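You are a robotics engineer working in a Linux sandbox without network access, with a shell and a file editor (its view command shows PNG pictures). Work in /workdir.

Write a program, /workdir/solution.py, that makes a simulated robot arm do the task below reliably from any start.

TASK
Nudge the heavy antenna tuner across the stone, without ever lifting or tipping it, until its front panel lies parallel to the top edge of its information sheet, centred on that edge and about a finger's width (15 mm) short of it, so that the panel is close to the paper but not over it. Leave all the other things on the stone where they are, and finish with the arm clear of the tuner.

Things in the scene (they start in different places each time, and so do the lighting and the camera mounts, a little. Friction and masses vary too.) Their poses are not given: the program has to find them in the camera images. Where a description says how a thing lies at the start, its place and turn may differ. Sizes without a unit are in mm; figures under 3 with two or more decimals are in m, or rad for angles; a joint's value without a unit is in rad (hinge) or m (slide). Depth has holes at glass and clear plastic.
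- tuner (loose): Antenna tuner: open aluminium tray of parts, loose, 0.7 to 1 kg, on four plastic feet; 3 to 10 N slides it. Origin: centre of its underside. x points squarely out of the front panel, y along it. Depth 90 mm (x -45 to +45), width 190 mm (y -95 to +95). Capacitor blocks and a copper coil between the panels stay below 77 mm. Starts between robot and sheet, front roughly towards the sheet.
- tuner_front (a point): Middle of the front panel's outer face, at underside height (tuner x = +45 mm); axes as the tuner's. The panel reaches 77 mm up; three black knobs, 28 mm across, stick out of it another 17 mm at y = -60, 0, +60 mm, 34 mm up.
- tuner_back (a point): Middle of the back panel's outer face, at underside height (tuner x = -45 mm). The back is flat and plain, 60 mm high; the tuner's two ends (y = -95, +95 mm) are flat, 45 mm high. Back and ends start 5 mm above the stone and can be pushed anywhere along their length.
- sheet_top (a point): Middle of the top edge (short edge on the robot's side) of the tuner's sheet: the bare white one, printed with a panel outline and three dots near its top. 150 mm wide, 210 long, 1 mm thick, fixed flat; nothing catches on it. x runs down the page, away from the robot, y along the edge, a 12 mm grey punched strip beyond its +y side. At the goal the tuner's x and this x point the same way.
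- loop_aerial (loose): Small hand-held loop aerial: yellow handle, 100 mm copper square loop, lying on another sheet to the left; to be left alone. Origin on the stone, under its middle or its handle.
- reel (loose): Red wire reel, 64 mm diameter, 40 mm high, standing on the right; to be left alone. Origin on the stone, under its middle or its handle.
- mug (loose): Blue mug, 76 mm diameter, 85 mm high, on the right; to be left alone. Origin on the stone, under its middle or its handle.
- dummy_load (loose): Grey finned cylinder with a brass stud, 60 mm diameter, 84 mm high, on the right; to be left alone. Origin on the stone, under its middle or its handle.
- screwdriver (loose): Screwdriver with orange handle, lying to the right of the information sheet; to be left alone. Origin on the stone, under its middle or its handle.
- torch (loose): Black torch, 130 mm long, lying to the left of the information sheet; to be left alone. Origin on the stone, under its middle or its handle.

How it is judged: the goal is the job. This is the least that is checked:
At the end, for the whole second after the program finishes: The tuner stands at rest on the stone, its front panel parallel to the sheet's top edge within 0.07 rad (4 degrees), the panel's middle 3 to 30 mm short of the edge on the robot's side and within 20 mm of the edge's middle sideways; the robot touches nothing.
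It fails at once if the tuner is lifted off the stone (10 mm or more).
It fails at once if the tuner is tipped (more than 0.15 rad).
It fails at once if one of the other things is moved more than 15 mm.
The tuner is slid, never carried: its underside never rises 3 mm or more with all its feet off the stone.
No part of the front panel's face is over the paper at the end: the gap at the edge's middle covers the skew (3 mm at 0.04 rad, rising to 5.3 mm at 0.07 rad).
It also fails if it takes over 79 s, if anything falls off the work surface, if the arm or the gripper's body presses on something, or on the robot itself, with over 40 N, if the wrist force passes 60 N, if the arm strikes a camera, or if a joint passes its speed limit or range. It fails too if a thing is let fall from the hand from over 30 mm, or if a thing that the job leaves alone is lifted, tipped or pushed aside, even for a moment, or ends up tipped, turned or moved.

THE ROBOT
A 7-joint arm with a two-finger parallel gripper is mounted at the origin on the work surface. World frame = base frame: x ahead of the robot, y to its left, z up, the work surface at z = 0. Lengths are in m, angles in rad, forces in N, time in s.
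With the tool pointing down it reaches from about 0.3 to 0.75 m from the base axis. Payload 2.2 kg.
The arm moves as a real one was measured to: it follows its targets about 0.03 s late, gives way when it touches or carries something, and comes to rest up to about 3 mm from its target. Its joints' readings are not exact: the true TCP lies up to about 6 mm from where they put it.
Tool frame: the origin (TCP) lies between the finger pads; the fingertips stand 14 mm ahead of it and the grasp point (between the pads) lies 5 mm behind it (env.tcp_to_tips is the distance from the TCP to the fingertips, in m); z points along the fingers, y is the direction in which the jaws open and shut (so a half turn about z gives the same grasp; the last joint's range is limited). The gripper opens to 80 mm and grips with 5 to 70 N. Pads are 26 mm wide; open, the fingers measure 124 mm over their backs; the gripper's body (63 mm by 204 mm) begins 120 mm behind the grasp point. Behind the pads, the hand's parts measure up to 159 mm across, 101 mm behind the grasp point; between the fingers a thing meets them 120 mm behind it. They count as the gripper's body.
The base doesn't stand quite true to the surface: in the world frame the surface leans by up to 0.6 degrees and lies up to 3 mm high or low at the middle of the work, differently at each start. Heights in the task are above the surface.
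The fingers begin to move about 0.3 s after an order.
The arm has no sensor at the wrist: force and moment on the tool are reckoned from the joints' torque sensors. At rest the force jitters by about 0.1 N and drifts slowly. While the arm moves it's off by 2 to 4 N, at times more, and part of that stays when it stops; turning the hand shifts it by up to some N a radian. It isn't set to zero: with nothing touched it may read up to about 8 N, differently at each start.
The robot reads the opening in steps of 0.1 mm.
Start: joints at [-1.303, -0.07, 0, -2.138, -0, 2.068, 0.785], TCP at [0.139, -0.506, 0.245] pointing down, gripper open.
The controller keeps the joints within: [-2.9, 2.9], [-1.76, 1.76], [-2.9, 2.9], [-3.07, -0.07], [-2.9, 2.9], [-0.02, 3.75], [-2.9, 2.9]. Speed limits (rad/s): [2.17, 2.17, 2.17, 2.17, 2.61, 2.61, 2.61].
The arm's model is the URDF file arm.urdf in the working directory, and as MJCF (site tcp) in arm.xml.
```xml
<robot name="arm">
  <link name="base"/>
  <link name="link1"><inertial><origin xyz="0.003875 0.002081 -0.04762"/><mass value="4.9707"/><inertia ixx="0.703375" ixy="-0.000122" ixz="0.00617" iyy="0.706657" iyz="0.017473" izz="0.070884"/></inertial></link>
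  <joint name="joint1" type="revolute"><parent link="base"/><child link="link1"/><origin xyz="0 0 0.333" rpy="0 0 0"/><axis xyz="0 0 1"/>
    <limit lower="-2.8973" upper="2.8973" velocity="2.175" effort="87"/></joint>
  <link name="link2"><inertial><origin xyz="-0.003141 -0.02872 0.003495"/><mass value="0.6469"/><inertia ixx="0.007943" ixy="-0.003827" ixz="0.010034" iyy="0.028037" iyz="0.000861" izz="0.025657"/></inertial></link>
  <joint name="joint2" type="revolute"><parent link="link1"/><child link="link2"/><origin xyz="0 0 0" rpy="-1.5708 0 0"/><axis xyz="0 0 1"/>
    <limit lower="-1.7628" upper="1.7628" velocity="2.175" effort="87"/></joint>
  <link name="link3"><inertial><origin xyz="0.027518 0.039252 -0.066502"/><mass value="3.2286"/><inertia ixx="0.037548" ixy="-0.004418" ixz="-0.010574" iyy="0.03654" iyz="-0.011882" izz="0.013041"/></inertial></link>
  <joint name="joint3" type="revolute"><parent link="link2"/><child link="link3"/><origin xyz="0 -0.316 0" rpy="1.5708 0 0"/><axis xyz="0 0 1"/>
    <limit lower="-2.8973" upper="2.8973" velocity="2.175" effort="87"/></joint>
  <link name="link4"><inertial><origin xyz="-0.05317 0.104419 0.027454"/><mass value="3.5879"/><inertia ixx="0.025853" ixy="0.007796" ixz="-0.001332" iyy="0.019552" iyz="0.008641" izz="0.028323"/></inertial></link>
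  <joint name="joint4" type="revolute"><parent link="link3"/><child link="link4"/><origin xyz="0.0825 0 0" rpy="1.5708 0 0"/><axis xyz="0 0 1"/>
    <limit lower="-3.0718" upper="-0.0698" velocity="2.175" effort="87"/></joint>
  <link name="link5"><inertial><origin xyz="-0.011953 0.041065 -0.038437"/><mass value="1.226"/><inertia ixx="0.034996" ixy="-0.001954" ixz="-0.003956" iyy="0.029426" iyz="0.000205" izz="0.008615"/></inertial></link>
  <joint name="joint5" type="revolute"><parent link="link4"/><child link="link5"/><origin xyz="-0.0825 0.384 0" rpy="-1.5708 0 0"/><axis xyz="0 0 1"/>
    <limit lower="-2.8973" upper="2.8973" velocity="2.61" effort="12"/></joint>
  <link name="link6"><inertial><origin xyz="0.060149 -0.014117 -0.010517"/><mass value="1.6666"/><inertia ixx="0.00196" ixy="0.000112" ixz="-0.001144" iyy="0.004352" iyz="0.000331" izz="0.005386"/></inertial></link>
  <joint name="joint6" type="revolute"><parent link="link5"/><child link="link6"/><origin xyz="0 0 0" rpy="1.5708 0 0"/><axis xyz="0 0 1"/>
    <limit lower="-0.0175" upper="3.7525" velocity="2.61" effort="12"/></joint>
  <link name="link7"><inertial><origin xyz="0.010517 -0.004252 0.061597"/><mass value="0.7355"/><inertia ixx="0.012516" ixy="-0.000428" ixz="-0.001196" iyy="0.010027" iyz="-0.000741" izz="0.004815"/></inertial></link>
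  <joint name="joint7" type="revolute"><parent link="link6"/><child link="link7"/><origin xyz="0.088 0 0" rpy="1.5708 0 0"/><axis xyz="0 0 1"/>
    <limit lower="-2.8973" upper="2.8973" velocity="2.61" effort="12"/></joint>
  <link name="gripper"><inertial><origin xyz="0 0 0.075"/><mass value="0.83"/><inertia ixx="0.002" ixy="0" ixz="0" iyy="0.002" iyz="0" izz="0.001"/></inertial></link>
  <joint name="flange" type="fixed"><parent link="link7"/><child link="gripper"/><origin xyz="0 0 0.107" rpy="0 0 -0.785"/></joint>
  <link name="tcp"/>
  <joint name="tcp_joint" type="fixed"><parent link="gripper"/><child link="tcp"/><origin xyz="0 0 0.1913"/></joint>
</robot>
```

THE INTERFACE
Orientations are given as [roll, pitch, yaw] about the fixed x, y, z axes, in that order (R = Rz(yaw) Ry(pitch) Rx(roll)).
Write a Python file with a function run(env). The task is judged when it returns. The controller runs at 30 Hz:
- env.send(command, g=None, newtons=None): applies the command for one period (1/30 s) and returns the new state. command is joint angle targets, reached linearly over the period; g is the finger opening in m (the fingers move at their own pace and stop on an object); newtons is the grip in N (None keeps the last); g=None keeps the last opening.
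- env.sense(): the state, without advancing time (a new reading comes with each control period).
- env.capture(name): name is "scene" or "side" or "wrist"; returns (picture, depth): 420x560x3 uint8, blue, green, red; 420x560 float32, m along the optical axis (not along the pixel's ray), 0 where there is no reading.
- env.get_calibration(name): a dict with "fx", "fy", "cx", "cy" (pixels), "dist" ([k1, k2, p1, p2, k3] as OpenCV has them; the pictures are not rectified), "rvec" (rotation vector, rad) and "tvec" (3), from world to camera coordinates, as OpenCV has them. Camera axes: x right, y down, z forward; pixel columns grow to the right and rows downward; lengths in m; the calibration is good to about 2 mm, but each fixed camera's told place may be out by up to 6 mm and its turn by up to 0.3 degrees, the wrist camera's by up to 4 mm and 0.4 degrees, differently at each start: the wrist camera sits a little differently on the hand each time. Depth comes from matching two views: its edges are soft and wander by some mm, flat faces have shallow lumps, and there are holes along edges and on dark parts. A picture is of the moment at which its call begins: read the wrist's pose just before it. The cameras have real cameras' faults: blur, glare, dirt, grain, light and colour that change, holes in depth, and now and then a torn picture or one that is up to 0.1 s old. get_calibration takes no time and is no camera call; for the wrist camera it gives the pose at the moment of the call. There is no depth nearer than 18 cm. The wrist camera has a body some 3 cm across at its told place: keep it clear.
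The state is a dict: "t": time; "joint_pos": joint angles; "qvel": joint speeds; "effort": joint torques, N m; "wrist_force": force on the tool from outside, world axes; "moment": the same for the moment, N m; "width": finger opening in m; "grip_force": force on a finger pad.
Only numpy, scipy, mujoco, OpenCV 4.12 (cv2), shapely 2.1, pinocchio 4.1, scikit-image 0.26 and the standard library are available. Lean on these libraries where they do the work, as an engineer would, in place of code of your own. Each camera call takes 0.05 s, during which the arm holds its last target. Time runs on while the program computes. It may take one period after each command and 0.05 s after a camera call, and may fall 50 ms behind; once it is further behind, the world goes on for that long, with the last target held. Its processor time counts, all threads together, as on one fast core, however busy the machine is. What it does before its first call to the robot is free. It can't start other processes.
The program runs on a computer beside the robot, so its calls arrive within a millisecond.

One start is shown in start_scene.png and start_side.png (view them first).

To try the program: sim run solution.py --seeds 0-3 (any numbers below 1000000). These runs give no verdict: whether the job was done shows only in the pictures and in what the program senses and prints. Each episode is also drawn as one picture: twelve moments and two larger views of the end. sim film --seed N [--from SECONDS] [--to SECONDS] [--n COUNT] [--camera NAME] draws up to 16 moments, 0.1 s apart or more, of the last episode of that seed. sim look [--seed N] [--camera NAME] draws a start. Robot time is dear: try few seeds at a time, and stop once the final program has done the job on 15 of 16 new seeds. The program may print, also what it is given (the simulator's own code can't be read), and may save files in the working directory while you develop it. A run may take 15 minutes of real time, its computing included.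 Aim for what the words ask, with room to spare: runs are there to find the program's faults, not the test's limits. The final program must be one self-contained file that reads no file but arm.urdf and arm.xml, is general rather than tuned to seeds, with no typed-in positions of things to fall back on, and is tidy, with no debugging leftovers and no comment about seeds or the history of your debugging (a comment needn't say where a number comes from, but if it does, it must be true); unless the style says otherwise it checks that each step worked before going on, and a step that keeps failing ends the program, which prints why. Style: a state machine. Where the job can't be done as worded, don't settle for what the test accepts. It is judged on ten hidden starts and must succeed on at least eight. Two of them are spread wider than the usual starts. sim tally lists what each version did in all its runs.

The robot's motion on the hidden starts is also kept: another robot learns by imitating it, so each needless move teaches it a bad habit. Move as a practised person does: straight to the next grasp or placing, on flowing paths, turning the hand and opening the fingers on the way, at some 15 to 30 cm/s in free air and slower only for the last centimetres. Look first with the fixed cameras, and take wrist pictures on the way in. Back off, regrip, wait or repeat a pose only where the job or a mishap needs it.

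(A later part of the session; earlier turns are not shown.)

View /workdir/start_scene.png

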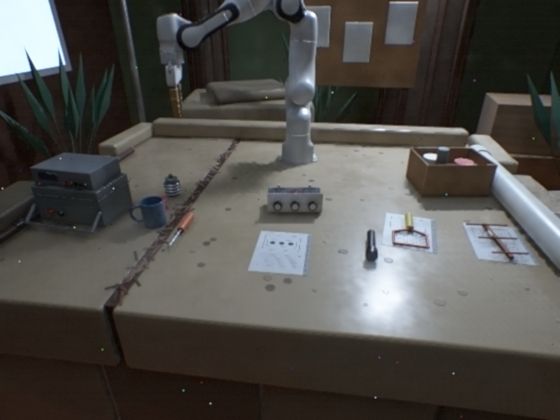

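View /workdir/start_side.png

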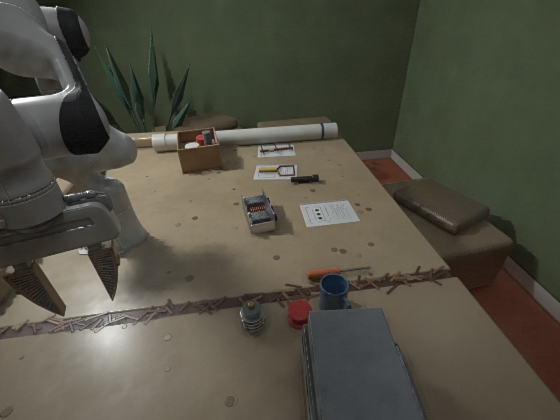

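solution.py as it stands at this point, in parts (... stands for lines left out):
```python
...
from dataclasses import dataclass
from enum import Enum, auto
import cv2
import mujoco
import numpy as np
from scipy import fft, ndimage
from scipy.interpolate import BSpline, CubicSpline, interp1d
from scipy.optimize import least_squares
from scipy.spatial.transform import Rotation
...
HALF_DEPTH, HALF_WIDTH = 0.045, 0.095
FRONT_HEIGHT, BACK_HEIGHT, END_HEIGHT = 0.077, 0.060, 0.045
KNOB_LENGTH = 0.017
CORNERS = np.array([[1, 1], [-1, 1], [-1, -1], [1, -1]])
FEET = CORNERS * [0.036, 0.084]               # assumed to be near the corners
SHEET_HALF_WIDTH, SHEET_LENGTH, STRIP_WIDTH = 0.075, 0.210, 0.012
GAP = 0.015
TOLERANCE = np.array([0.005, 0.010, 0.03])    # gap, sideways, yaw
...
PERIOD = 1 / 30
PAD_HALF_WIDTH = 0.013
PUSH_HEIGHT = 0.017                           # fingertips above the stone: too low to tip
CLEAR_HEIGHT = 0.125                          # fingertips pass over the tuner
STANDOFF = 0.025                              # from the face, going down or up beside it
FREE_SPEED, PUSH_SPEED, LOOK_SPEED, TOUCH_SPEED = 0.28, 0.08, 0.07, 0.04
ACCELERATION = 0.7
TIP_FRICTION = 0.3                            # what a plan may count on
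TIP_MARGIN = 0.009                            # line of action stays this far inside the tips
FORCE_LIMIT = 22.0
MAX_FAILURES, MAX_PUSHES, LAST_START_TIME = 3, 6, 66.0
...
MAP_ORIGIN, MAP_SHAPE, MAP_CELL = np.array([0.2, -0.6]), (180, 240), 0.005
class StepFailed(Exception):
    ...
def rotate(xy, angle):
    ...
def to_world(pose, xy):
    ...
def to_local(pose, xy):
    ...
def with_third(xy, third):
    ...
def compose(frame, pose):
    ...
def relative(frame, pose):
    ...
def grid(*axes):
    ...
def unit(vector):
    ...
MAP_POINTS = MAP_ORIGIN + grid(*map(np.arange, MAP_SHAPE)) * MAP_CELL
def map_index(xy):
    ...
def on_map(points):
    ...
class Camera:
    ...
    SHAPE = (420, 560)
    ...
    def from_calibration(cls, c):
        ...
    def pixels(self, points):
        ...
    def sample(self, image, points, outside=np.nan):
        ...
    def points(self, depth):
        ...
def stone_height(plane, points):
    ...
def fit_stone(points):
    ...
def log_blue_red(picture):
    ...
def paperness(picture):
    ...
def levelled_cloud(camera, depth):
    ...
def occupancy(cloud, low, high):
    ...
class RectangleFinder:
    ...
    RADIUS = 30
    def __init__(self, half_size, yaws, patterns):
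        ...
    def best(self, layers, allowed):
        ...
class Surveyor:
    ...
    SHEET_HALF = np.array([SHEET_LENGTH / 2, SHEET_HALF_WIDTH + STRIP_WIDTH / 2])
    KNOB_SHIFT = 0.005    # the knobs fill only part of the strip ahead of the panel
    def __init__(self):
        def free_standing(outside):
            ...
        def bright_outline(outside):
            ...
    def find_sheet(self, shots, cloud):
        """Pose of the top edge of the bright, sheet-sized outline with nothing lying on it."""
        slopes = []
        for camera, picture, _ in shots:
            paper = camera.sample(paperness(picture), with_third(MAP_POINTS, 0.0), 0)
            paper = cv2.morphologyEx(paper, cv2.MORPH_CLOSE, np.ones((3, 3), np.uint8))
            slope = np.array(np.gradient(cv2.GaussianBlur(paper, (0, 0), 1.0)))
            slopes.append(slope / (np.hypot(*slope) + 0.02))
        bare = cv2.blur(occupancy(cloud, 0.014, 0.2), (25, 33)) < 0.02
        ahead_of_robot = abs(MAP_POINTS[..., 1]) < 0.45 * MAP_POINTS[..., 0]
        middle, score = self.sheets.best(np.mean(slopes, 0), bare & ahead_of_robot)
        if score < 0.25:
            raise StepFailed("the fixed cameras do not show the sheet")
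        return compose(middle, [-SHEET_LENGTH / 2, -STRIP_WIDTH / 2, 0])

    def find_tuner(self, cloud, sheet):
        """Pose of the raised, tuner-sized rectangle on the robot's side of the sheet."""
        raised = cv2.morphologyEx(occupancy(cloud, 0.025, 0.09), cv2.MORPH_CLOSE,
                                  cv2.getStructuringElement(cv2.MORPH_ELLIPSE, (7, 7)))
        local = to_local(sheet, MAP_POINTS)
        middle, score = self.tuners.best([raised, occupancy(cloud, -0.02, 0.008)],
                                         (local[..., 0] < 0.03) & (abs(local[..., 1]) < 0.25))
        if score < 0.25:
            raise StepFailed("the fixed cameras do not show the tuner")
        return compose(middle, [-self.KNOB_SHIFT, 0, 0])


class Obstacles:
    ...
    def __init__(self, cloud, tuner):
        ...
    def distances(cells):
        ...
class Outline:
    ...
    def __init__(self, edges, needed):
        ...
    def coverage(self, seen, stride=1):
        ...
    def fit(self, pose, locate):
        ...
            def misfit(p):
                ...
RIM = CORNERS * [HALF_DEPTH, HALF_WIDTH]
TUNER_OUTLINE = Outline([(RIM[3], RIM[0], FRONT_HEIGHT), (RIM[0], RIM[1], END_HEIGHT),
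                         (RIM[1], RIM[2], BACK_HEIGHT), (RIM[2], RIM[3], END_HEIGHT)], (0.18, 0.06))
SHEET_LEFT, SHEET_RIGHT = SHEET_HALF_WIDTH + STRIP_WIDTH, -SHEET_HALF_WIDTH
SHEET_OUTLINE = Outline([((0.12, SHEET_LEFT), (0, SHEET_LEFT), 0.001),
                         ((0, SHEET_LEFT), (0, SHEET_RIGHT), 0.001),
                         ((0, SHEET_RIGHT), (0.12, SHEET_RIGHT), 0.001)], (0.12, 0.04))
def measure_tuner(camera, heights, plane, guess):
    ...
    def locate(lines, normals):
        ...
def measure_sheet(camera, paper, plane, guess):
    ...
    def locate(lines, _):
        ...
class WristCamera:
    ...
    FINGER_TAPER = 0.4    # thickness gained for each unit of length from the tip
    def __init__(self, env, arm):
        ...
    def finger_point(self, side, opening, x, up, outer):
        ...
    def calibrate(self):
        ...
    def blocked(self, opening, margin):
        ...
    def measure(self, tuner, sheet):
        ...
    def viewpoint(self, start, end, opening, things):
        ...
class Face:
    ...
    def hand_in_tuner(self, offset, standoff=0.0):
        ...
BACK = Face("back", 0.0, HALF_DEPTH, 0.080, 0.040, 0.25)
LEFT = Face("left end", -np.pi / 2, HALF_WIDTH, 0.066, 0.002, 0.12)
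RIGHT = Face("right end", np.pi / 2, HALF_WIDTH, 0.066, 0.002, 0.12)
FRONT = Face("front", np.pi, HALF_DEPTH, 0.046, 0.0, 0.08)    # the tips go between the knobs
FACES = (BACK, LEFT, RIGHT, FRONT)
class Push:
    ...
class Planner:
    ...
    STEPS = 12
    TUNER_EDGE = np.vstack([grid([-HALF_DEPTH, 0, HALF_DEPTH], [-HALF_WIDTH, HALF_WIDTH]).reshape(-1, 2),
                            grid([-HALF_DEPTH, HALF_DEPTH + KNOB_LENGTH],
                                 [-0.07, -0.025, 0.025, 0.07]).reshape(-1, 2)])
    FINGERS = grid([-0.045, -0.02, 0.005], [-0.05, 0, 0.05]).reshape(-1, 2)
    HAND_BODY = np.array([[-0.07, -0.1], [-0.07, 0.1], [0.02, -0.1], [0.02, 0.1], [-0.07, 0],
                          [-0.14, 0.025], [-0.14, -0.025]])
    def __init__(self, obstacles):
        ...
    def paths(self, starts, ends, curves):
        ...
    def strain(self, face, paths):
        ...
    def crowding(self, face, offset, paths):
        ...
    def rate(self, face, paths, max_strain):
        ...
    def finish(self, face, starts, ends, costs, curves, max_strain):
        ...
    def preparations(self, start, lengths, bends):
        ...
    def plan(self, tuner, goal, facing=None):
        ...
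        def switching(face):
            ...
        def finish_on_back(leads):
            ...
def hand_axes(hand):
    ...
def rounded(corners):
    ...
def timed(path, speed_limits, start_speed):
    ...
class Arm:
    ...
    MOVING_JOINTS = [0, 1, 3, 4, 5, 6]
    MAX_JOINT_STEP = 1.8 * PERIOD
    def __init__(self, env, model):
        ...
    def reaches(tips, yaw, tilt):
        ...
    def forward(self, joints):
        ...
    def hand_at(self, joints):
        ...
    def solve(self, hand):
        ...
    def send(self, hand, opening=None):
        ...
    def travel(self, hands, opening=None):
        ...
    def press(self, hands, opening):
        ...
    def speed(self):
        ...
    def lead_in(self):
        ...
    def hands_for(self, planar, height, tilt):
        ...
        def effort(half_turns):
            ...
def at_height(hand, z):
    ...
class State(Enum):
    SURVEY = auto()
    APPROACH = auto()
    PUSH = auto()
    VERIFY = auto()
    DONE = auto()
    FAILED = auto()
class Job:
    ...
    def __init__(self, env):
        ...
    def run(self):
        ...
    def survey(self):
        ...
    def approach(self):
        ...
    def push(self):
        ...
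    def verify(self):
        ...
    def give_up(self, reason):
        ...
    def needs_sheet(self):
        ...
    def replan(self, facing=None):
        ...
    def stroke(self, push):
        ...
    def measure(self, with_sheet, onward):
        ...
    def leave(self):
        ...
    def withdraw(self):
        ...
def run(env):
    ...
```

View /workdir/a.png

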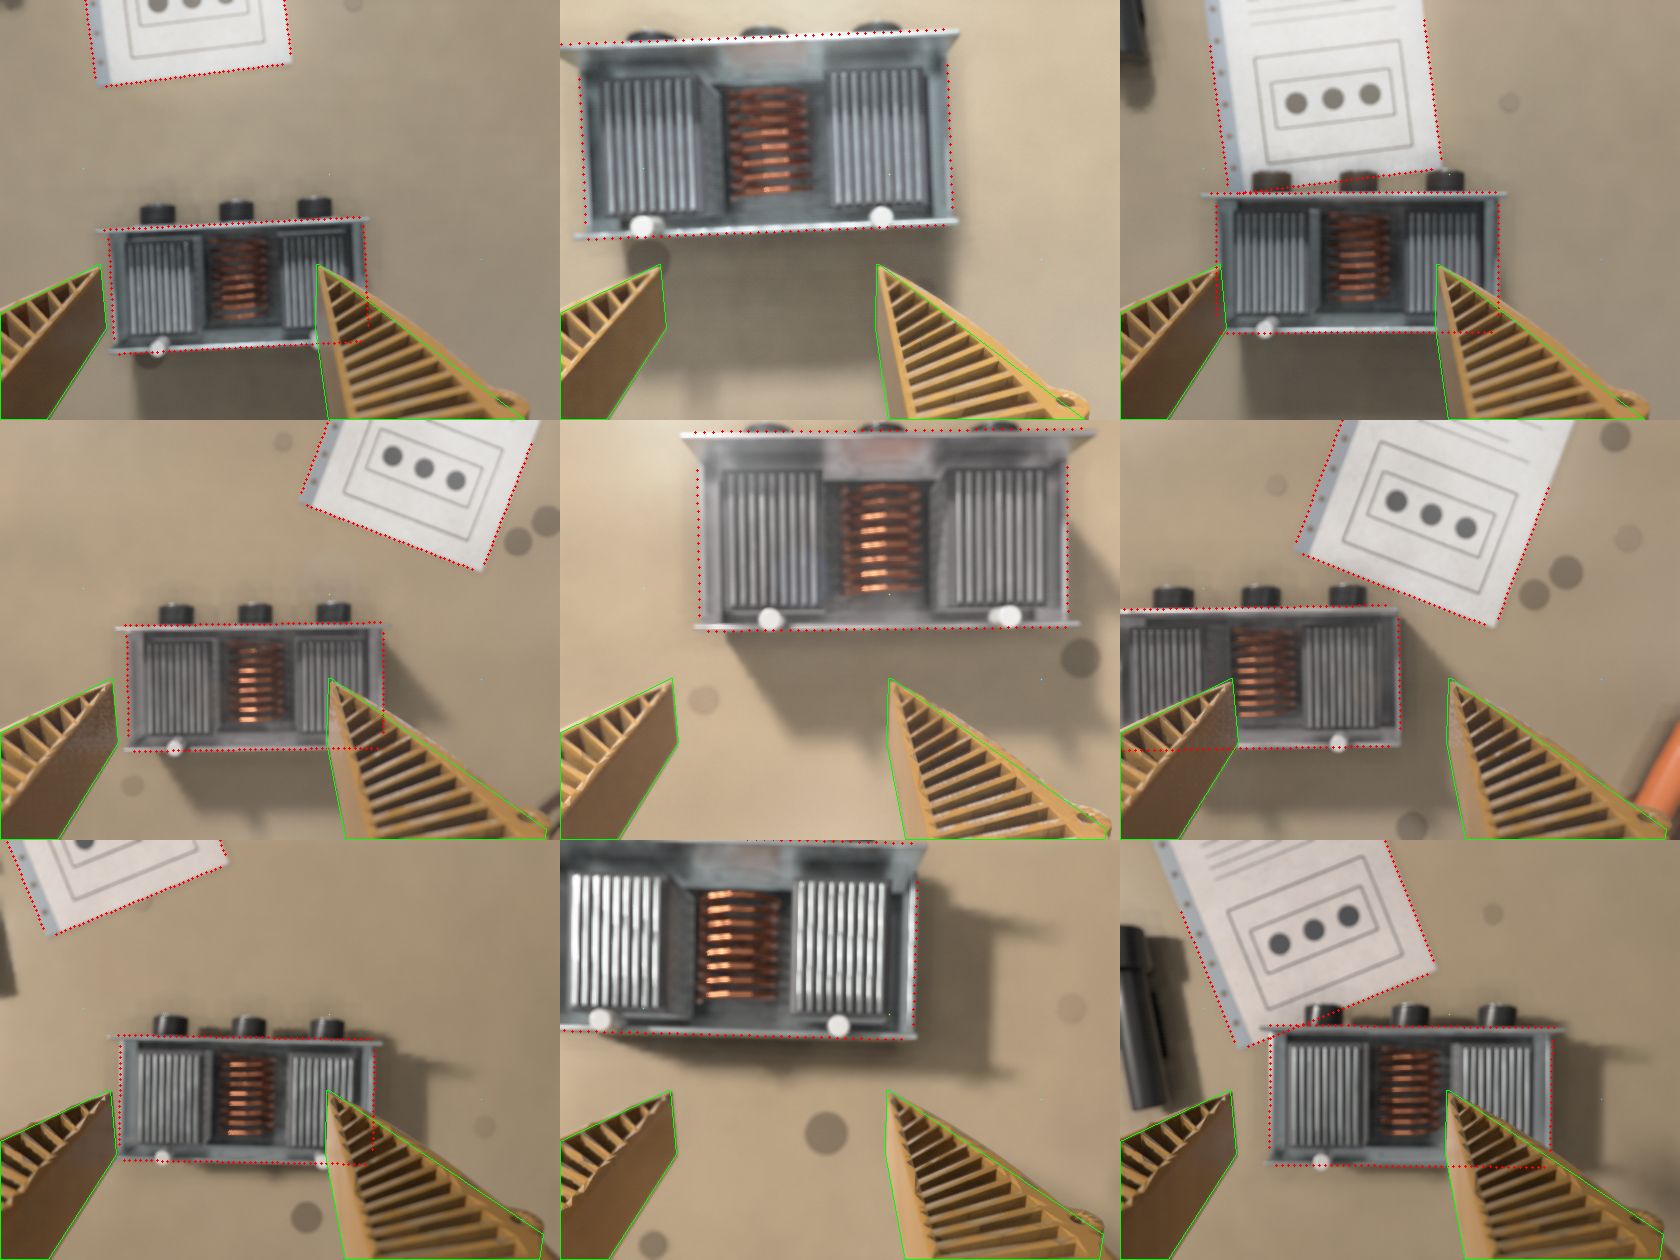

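```bash
cd /workdir; python3 - <<'E'
s=open('solution.py').read()
s=s.replace('''score < 0.25:
            raise StepFailed("the fixed cameras do not show the sheet")''','''score < 0.4:
            raise StepFailed("the fixed cameras do not show the sheet")''').replace("score < 0.25:","score < 0.15:")
open('solution.py','w').write(s)
E
cat > tail.py <<'E'


def run(env):
    import pickle
    np.set_printoptions(precision=4,suppress=True,linewidth=200)
    log=[];pics=[]
    class E:
        tcp_to_tips=env.tcp_to_tips
        sense=staticmethod(env.sense); get_calibration=staticmethod(env.get_calibration)
        def send(s,q,g=None):
            st=env.send(q,g=g); log.append((st['t'],q.copy(),st['joint_pos'],st['wrist_force'])); return st
        def capture(s,n):
            st=env.sense(); c=env.get_calibration(n); r=env.capture(n); pics.append((n,*r,c,st)); return r
    job=Job(E()); om=job.wrist.measure; orp=job.replan
    def m(t,s):
        r=om(t,s); print('  t=%.2f'%env.sense()['t'],'z=%.2f'%job.arm.hand[2],[None if p is None else relative(g,p) for g,p in zip((t,s),r[1])]); return r
    def rp(f=None):
        orp(f); print('  plan t=%.2f'%env.sense()['t'],[(p.face.name,round(float(job.planner.strain(p.face,p.poses[None])[1][0]),2),relative(p.poses[0],p.poses[-1])) for p in job.pushes])
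    job.wrist.measure=m; job.replan=rp
    HOOK(job)
    job.run(); T=env.sense()['t']; n=len(log); a=job.arm
    h=np.r_[to_world(job.sheet,[-.06,.02]),.2,job.sheet[2],.25]
    a.travel(timed(rounded([a.hand,at_height(a.hand,.2),h]),.3,0)); a.travel([h]*6)
    _,(t,s)=om(job.tuner,job.sheet)
    print('CHECK T=%.1f'%T,None if t is None or s is None else relative(s,compose(t,[.045,0,0])),job.wrist.shift)
    f='data/r%d.pkl'%(int(abs(env.get_calibration('scene')['tvec'][0])*1e7)); print(f)
    pickle.dump((log[:n],pics),open(f,'wb'))
def HOOK(job): pass
E
cat solution.py tail.py > dev.py; sim run dev.py --seeds 0-5 | tee out.txt
cat > v4.py <<'E'
import pickle,re,cv2,numpy as np,mujoco
m=mujoco.MjModel.from_xml_path('arm.xml'); d=mujoco.MjData(m); cells=[]
for f in re.findall(r'data/r\d+.pkl',open('out.txt').read()):
    log,pics=pickle.load(open(f,'rb')); P=[]
    for l in log: d.qpos[:]=l[2]; mujoco.mj_kinematics(m,d); P.append(d.site_xpos[0].copy())
    P=np.array(P); t=np.array([l[0] for l in log]); v=np.linalg.norm(np.diff(P,axis=0),axis=1)/np.diff(t)
    im=np.full((300,560,3),255,'u1'); L=lambda x,y,c:cv2.polylines(im,[np.int32(np.c_[x,y])],False,c)
    L(t[1:]*560/t[-1],299-v*400,(0,0,0)); L(150-P[:,1]*280,200-P[:,0]*280,(255,0,0)); L(260+P[:,0]*400,150-P[:,2]*400,(0,0,255))
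    cells.append(np.vstack([pics[-1][1],im]))
while len(cells)%3: cells.append(cells[0]*0)
cv2.imwrite('a.png',np.vstack([np.hstack(cells[i:i+3]) for i in range(0,len(cells),3)]))
E
python3 v4.py
```

```text
seed 0: ran (14.28 s, 0.15 s of it while the program computed)
  peaks (forces smoothed over 0.04 s; joint_speed as a share of its limit): {'wrist_N': 3.53, 'joint_speed': 0.69}
  printed:
      plan t=0.30 [('left end', 0.0, array([-0.   , -0.063,  0.   ])), ('back', 0.35, array([ 0.0833, -0.0186, -0.24  ]))]
      t=3.55 z=0.14 [array([ 0.0227, -0.0013, -0.0368])]
      t=3.70 z=0.14 [array([ 0.0227, -0.0012, -0.0392])]
      plan t=3.70 [('left end', 0.36, array([-0.003 , -0.0629, -0.0945])), ('back', 0.25, array([ 0.0677, -0.0087, -0.1075]))]
    pushing on the left end
      t=8.08 z=0.14 [array([0.0008, 0.0007, 0.0048]), array([ 0.0041, -0.0026, -0.0083])]
      t=8.23 z=0.14 [array([0.0008, 0.0008, 0.0048]), array([ 0.0039, -0.0023, -0.0064])]
      plan t=8.23 [('back', 0.31, array([ 0.0706, -0.0122, -0.1197]))]
    pushing on the back
      t=11.78 z=0.14 [array([-0.0002,  0.0012,  0.0075])]
      t=11.87 z=0.14 [array([-0.0002,  0.0014,  0.0044])]
    gap 15.2 mm, sideways 1.6 mm, skew 0.006 rad
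    DONE
    CHECK T=11.9 [-0.0157 -0.0005 -0.0029] [-0.0015 -0.0015  0.    ]
    data/r707418.pkl
seed 1: ran (9.95 s, 0.12 s of it while the program computed)
  peaks (forces smoothed over 0.04 s; joint_speed as a share of its limit): {'wrist_N': 2.99, 'joint_speed': 0.48}
  printed:
      plan t=0.27 [('back', 0.43, array([0.1042, 0.0252, 0.14  ]))]
      t=2.98 z=0.27 [array([-0.0098,  0.0086,  0.0395]), array([-0.0069,  0.0092, -0.0152])]
      t=3.13 z=0.26 [array([-0.0097,  0.0088,  0.042 ]), array([-0.0072,  0.009 , -0.0165])]
      plan t=3.13 [('back', 0.38, array([0.1065, 0.0211, 0.0834]))]
    pushing on the back
      t=7.42 z=0.14 [array([ 0.0003, -0.0013,  0.004 ])]
      t=7.50 z=0.14 [array([ 0.0002, -0.0014,  0.006 ])]
    gap 14.7 mm, sideways -1.1 mm, skew 0.005 rad
    DONE
    CHECK T=7.5 [-0.0145  0.0011  0.0044] [ 0.0023 -0.0008  0.    ]
    data/r481079.pkl
seed 2: ran (9.97 s, 0.14 s of it while the program computed)
  peaks (forces smoothed over 0.04 s; joint_speed as a share of its limit): {'wrist_N': 4.19, 'joint_speed': 0.4}
  printed:
      plan t=0.29 [('back', 0.34, array([0.0995, 0.0114, 0.45  ]))]
      t=2.91 z=0.22 [array([-0.0023, -0.0064,  0.0375]), array([-0.006 , -0.0089, -0.0136])]
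      t=3.06 z=0.21 [array([-0.0024, -0.0063,  0.0349]), array([-0.0063, -0.0092, -0.0147])]
      plan t=3.06 [('back', 0.35, array([0.1   , 0.0041, 0.3997]))]
    pushing on the back
      t=7.44 z=0.14 [array([-0.0005, -0.0018, -0.0101])]
      t=7.53 z=0.14 [array([-0.0005, -0.0018, -0.0123])]
    gap 15.5 mm, sideways -2.3 mm, skew -0.011 rad
    DONE
    CHECK T=7.5 [-0.0159 -0.0012 -0.0126] [-0.0011 -0.0015  0.    ]
    data/r905133.pkl
seed 3: ran (10.06 s, 0.12 s of it while the program computed)
  peaks (forces smoothed over 0.04 s; joint_speed as a share of its limit): {'wrist_N': 3.21, 'joint_speed': 0.47}
  printed:
      plan t=0.28 [('back', 0.43, array([0.1089, 0.0393, 0.29  ]))]
      t=2.62 z=0.24 [array([-0.0083, -0.0033, -0.019 ]), array([-0.0045,  0.0048,  0.0007])]
      t=2.77 z=0.24 [array([-0.0086, -0.0034, -0.0151]), array([-0.005 ,  0.0044, -0.0012])]
      plan t=2.77 [('back', 0.45, array([0.1107, 0.0476, 0.3068]))]
    pushing on the back
      t=7.53 z=0.14 [array([-0.0004,  0.0003,  0.006 ])]
      t=7.61 z=0.14 [array([-0.0005,  0.0002,  0.0086])]
    gap 15.5 mm, sideways 0.6 mm, skew 0.007 rad
    DONE
    CHECK T=7.6 [-0.015   0.0021  0.007 ] [0.     0.0008 0.    ]
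    data/r861310.pkl
seed 4: ran (9.96 s, 0.06 s of it while the program computed)
  peaks (forces smoothed over 0.04 s; joint_speed as a share of its limit): {'wrist_N': 3.06, 'joint_speed': 0.42}
  printed:
      plan t=0.21 [('back', 0.7, array([0.0894, 0.0481, 0.35  ]))]
      t=2.89 z=0.24 [array([0.0108, 0.0009, 0.0444]), array([ 0.0026,  0.0016, -0.0106])]
      t=3.04 z=0.24 [array([0.0108, 0.0011, 0.0437]), array([ 0.0022,  0.0012, -0.0119])]
      plan t=3.04 [('back', 0.91, array([0.0823, 0.0463, 0.2947]))]
    pushing on the back
      t=7.42 z=0.14 [array([-0.0003, -0.0005,  0.0108])]
      t=7.51 z=0.14 [array([-0.0001, -0.0004,  0.0099])]
    gap 15.2 mm, sideways -0.0 mm, skew 0.010 rad
    DONE
    CHECK T=7.5 [-0.0155  0.0014  0.0089] [-0.0008  0.0023  0.    ]
    data/r513326.pkl
seed 5: ran (11.2 s, 0.07 s of it while the program computed)
  peaks (forces smoothed over 0.04 s; joint_speed as a share of its limit): {'wrist_N': 2.53, 'joint_speed': 0.46}
  printed:
      plan t=0.22 [('back', 0.91, array([0.1061, 0.0766, 0.38  ]))]
      t=3.40 z=0.24 [array([ 0.003 ,  0.0063, -0.025 ]), array([ 0.0003, -0.0055,  0.0052])]
      t=3.55 z=0.24 [array([ 0.003 ,  0.0069, -0.0269]), array([-0.0001, -0.0059,  0.0037])]
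      plan t=3.55 [('back', 0.77, array([0.1037, 0.0672, 0.4104]))]
    pushing on the back
      t=8.67 z=0.14 [array([-0.0005, -0.0007,  0.0069])]
      t=8.75 z=0.14 [array([-0.0005, -0.0006,  0.0085])]
    gap 15.5 mm, sideways -0.3 mm, skew 0.008 rad
    DONE
    CHECK T=8.8 [-0.0155  0.0003  0.0021] [-0.0015  0.0045  0.    ]
    data/r879692.pkl
seed 0 drawn, picture: /workdir/pics/film_32_0.png
seed 1 drawn, picture: /workdir/pics/film_32_1.png
seed 2 drawn, picture: /workdir/pics/film_32_2.png
seed 3 drawn, picture: /workdir/pics/film_32_3.png
seed 4 drawn, picture: /workdir/pics/film_32_4.png
seed 5 drawn, picture: /workdir/pics/film_32_5.png
6 run
```

View /workdir/a.png

View /workdir/pics/film_32_0.png

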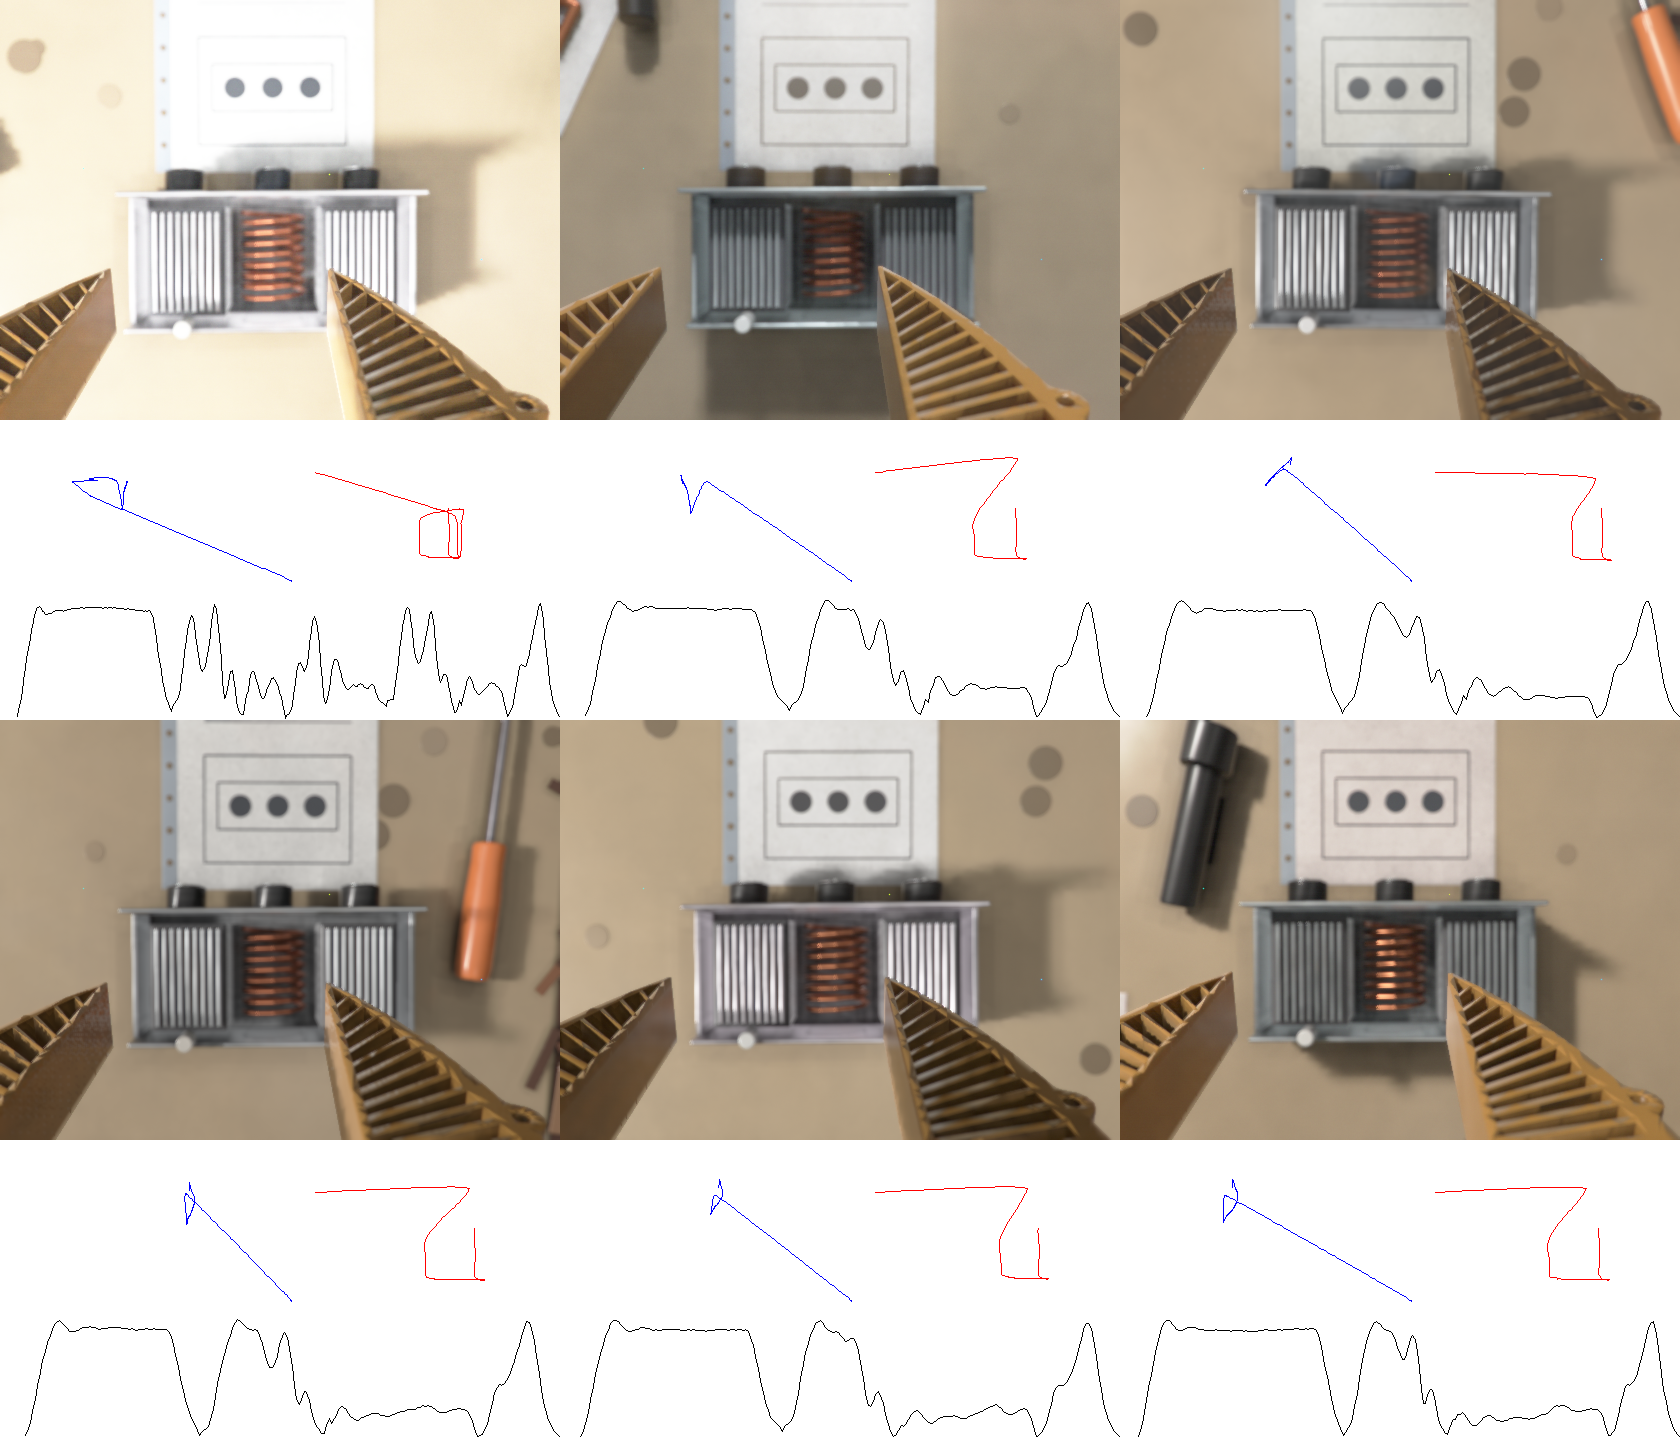

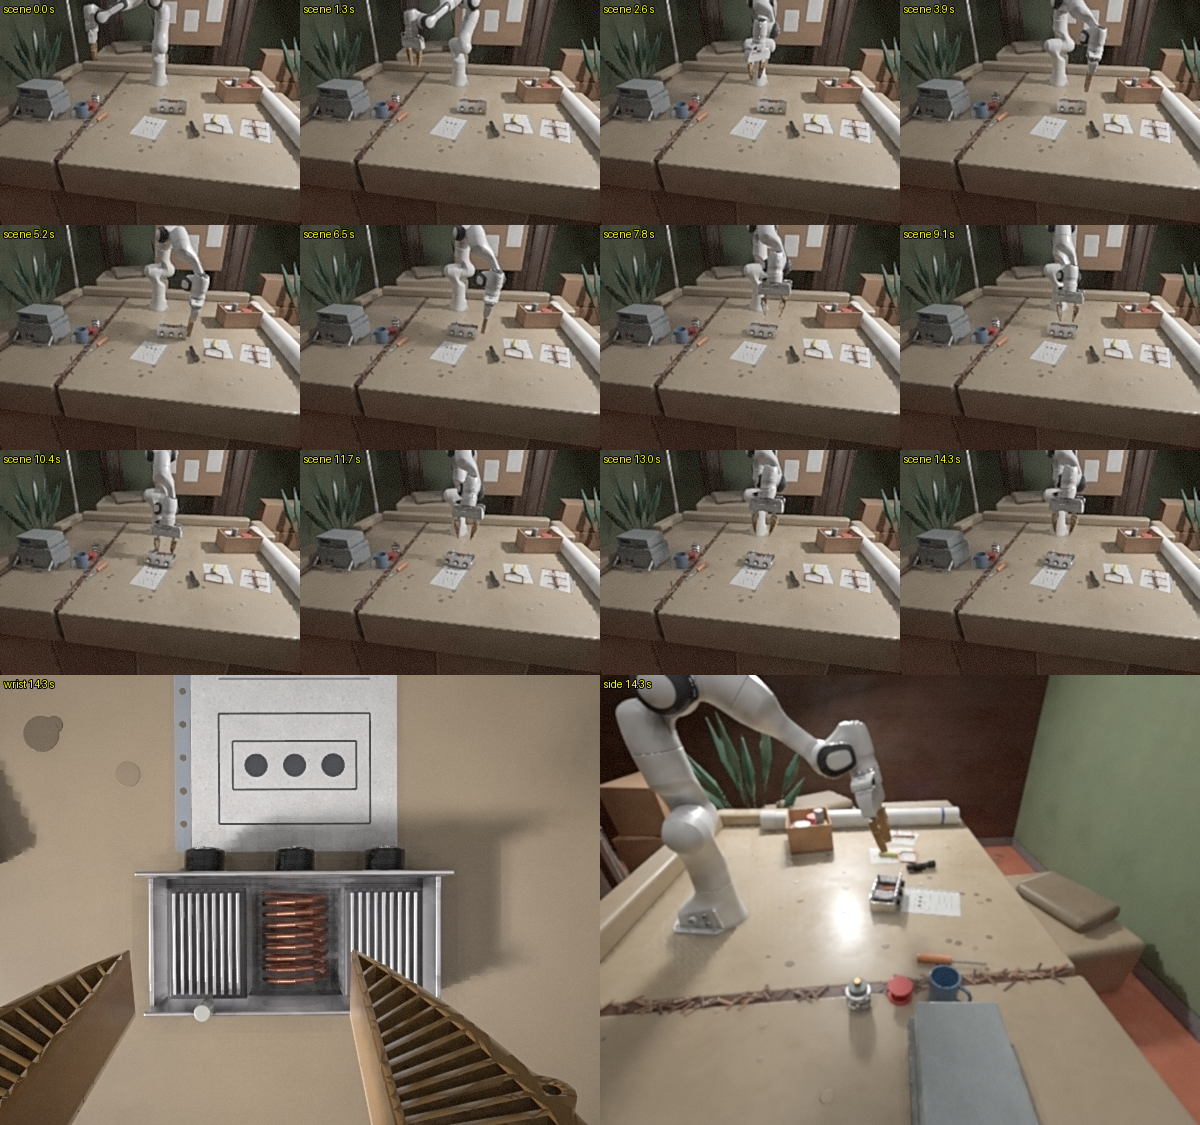

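```bash
cd /workdir; cat > t4.py <<'E'
from solution import *
import pickle,glob
sv=Surveyor(); r=[]
for f in ['p707418','s007','s019','s021','p481079','s010']:
    o=pickle.load(open('data/%s.pkl'%f,'rb'))
    shots=[(Camera.from_calibration(o[n][2]),*o[n][:2]) for n in ('scene','side')]
    cs=[levelled_cloud(c,d) for c,_,d in shots]; cl=np.vstack(cs); S=sv.find_sheet(shots,cl); T=sv.find_tuner(cl,S)
    im=np.dstack([occupancy(cl,-.02,.008)*150,occupancy(cs[0],.025,.09)*255,occupancy(cs[1],.025,.09)*255]).astype('u1')
    im[Obstacles(cl,T).low==0]=255
    im=cv2.resize(im,None,fx=4,fy=4,interpolation=0)
    for p in (T,compose(S,[-.06,0,0])): cv2.polylines(im,[np.int32((to_world(p,RIM)-MAP_ORIGIN)/MAP_CELL*4+2)[:,::-1].copy()],True,(255,255,0))
    r.append(im[60:560,340:][::-1,::-1])
cv2.imwrite('a.png',np.vstack([np.hstack(r[:3]),np.hstack(r[3:])]))
E
python3 t4.py
```

View /workdir/a.png

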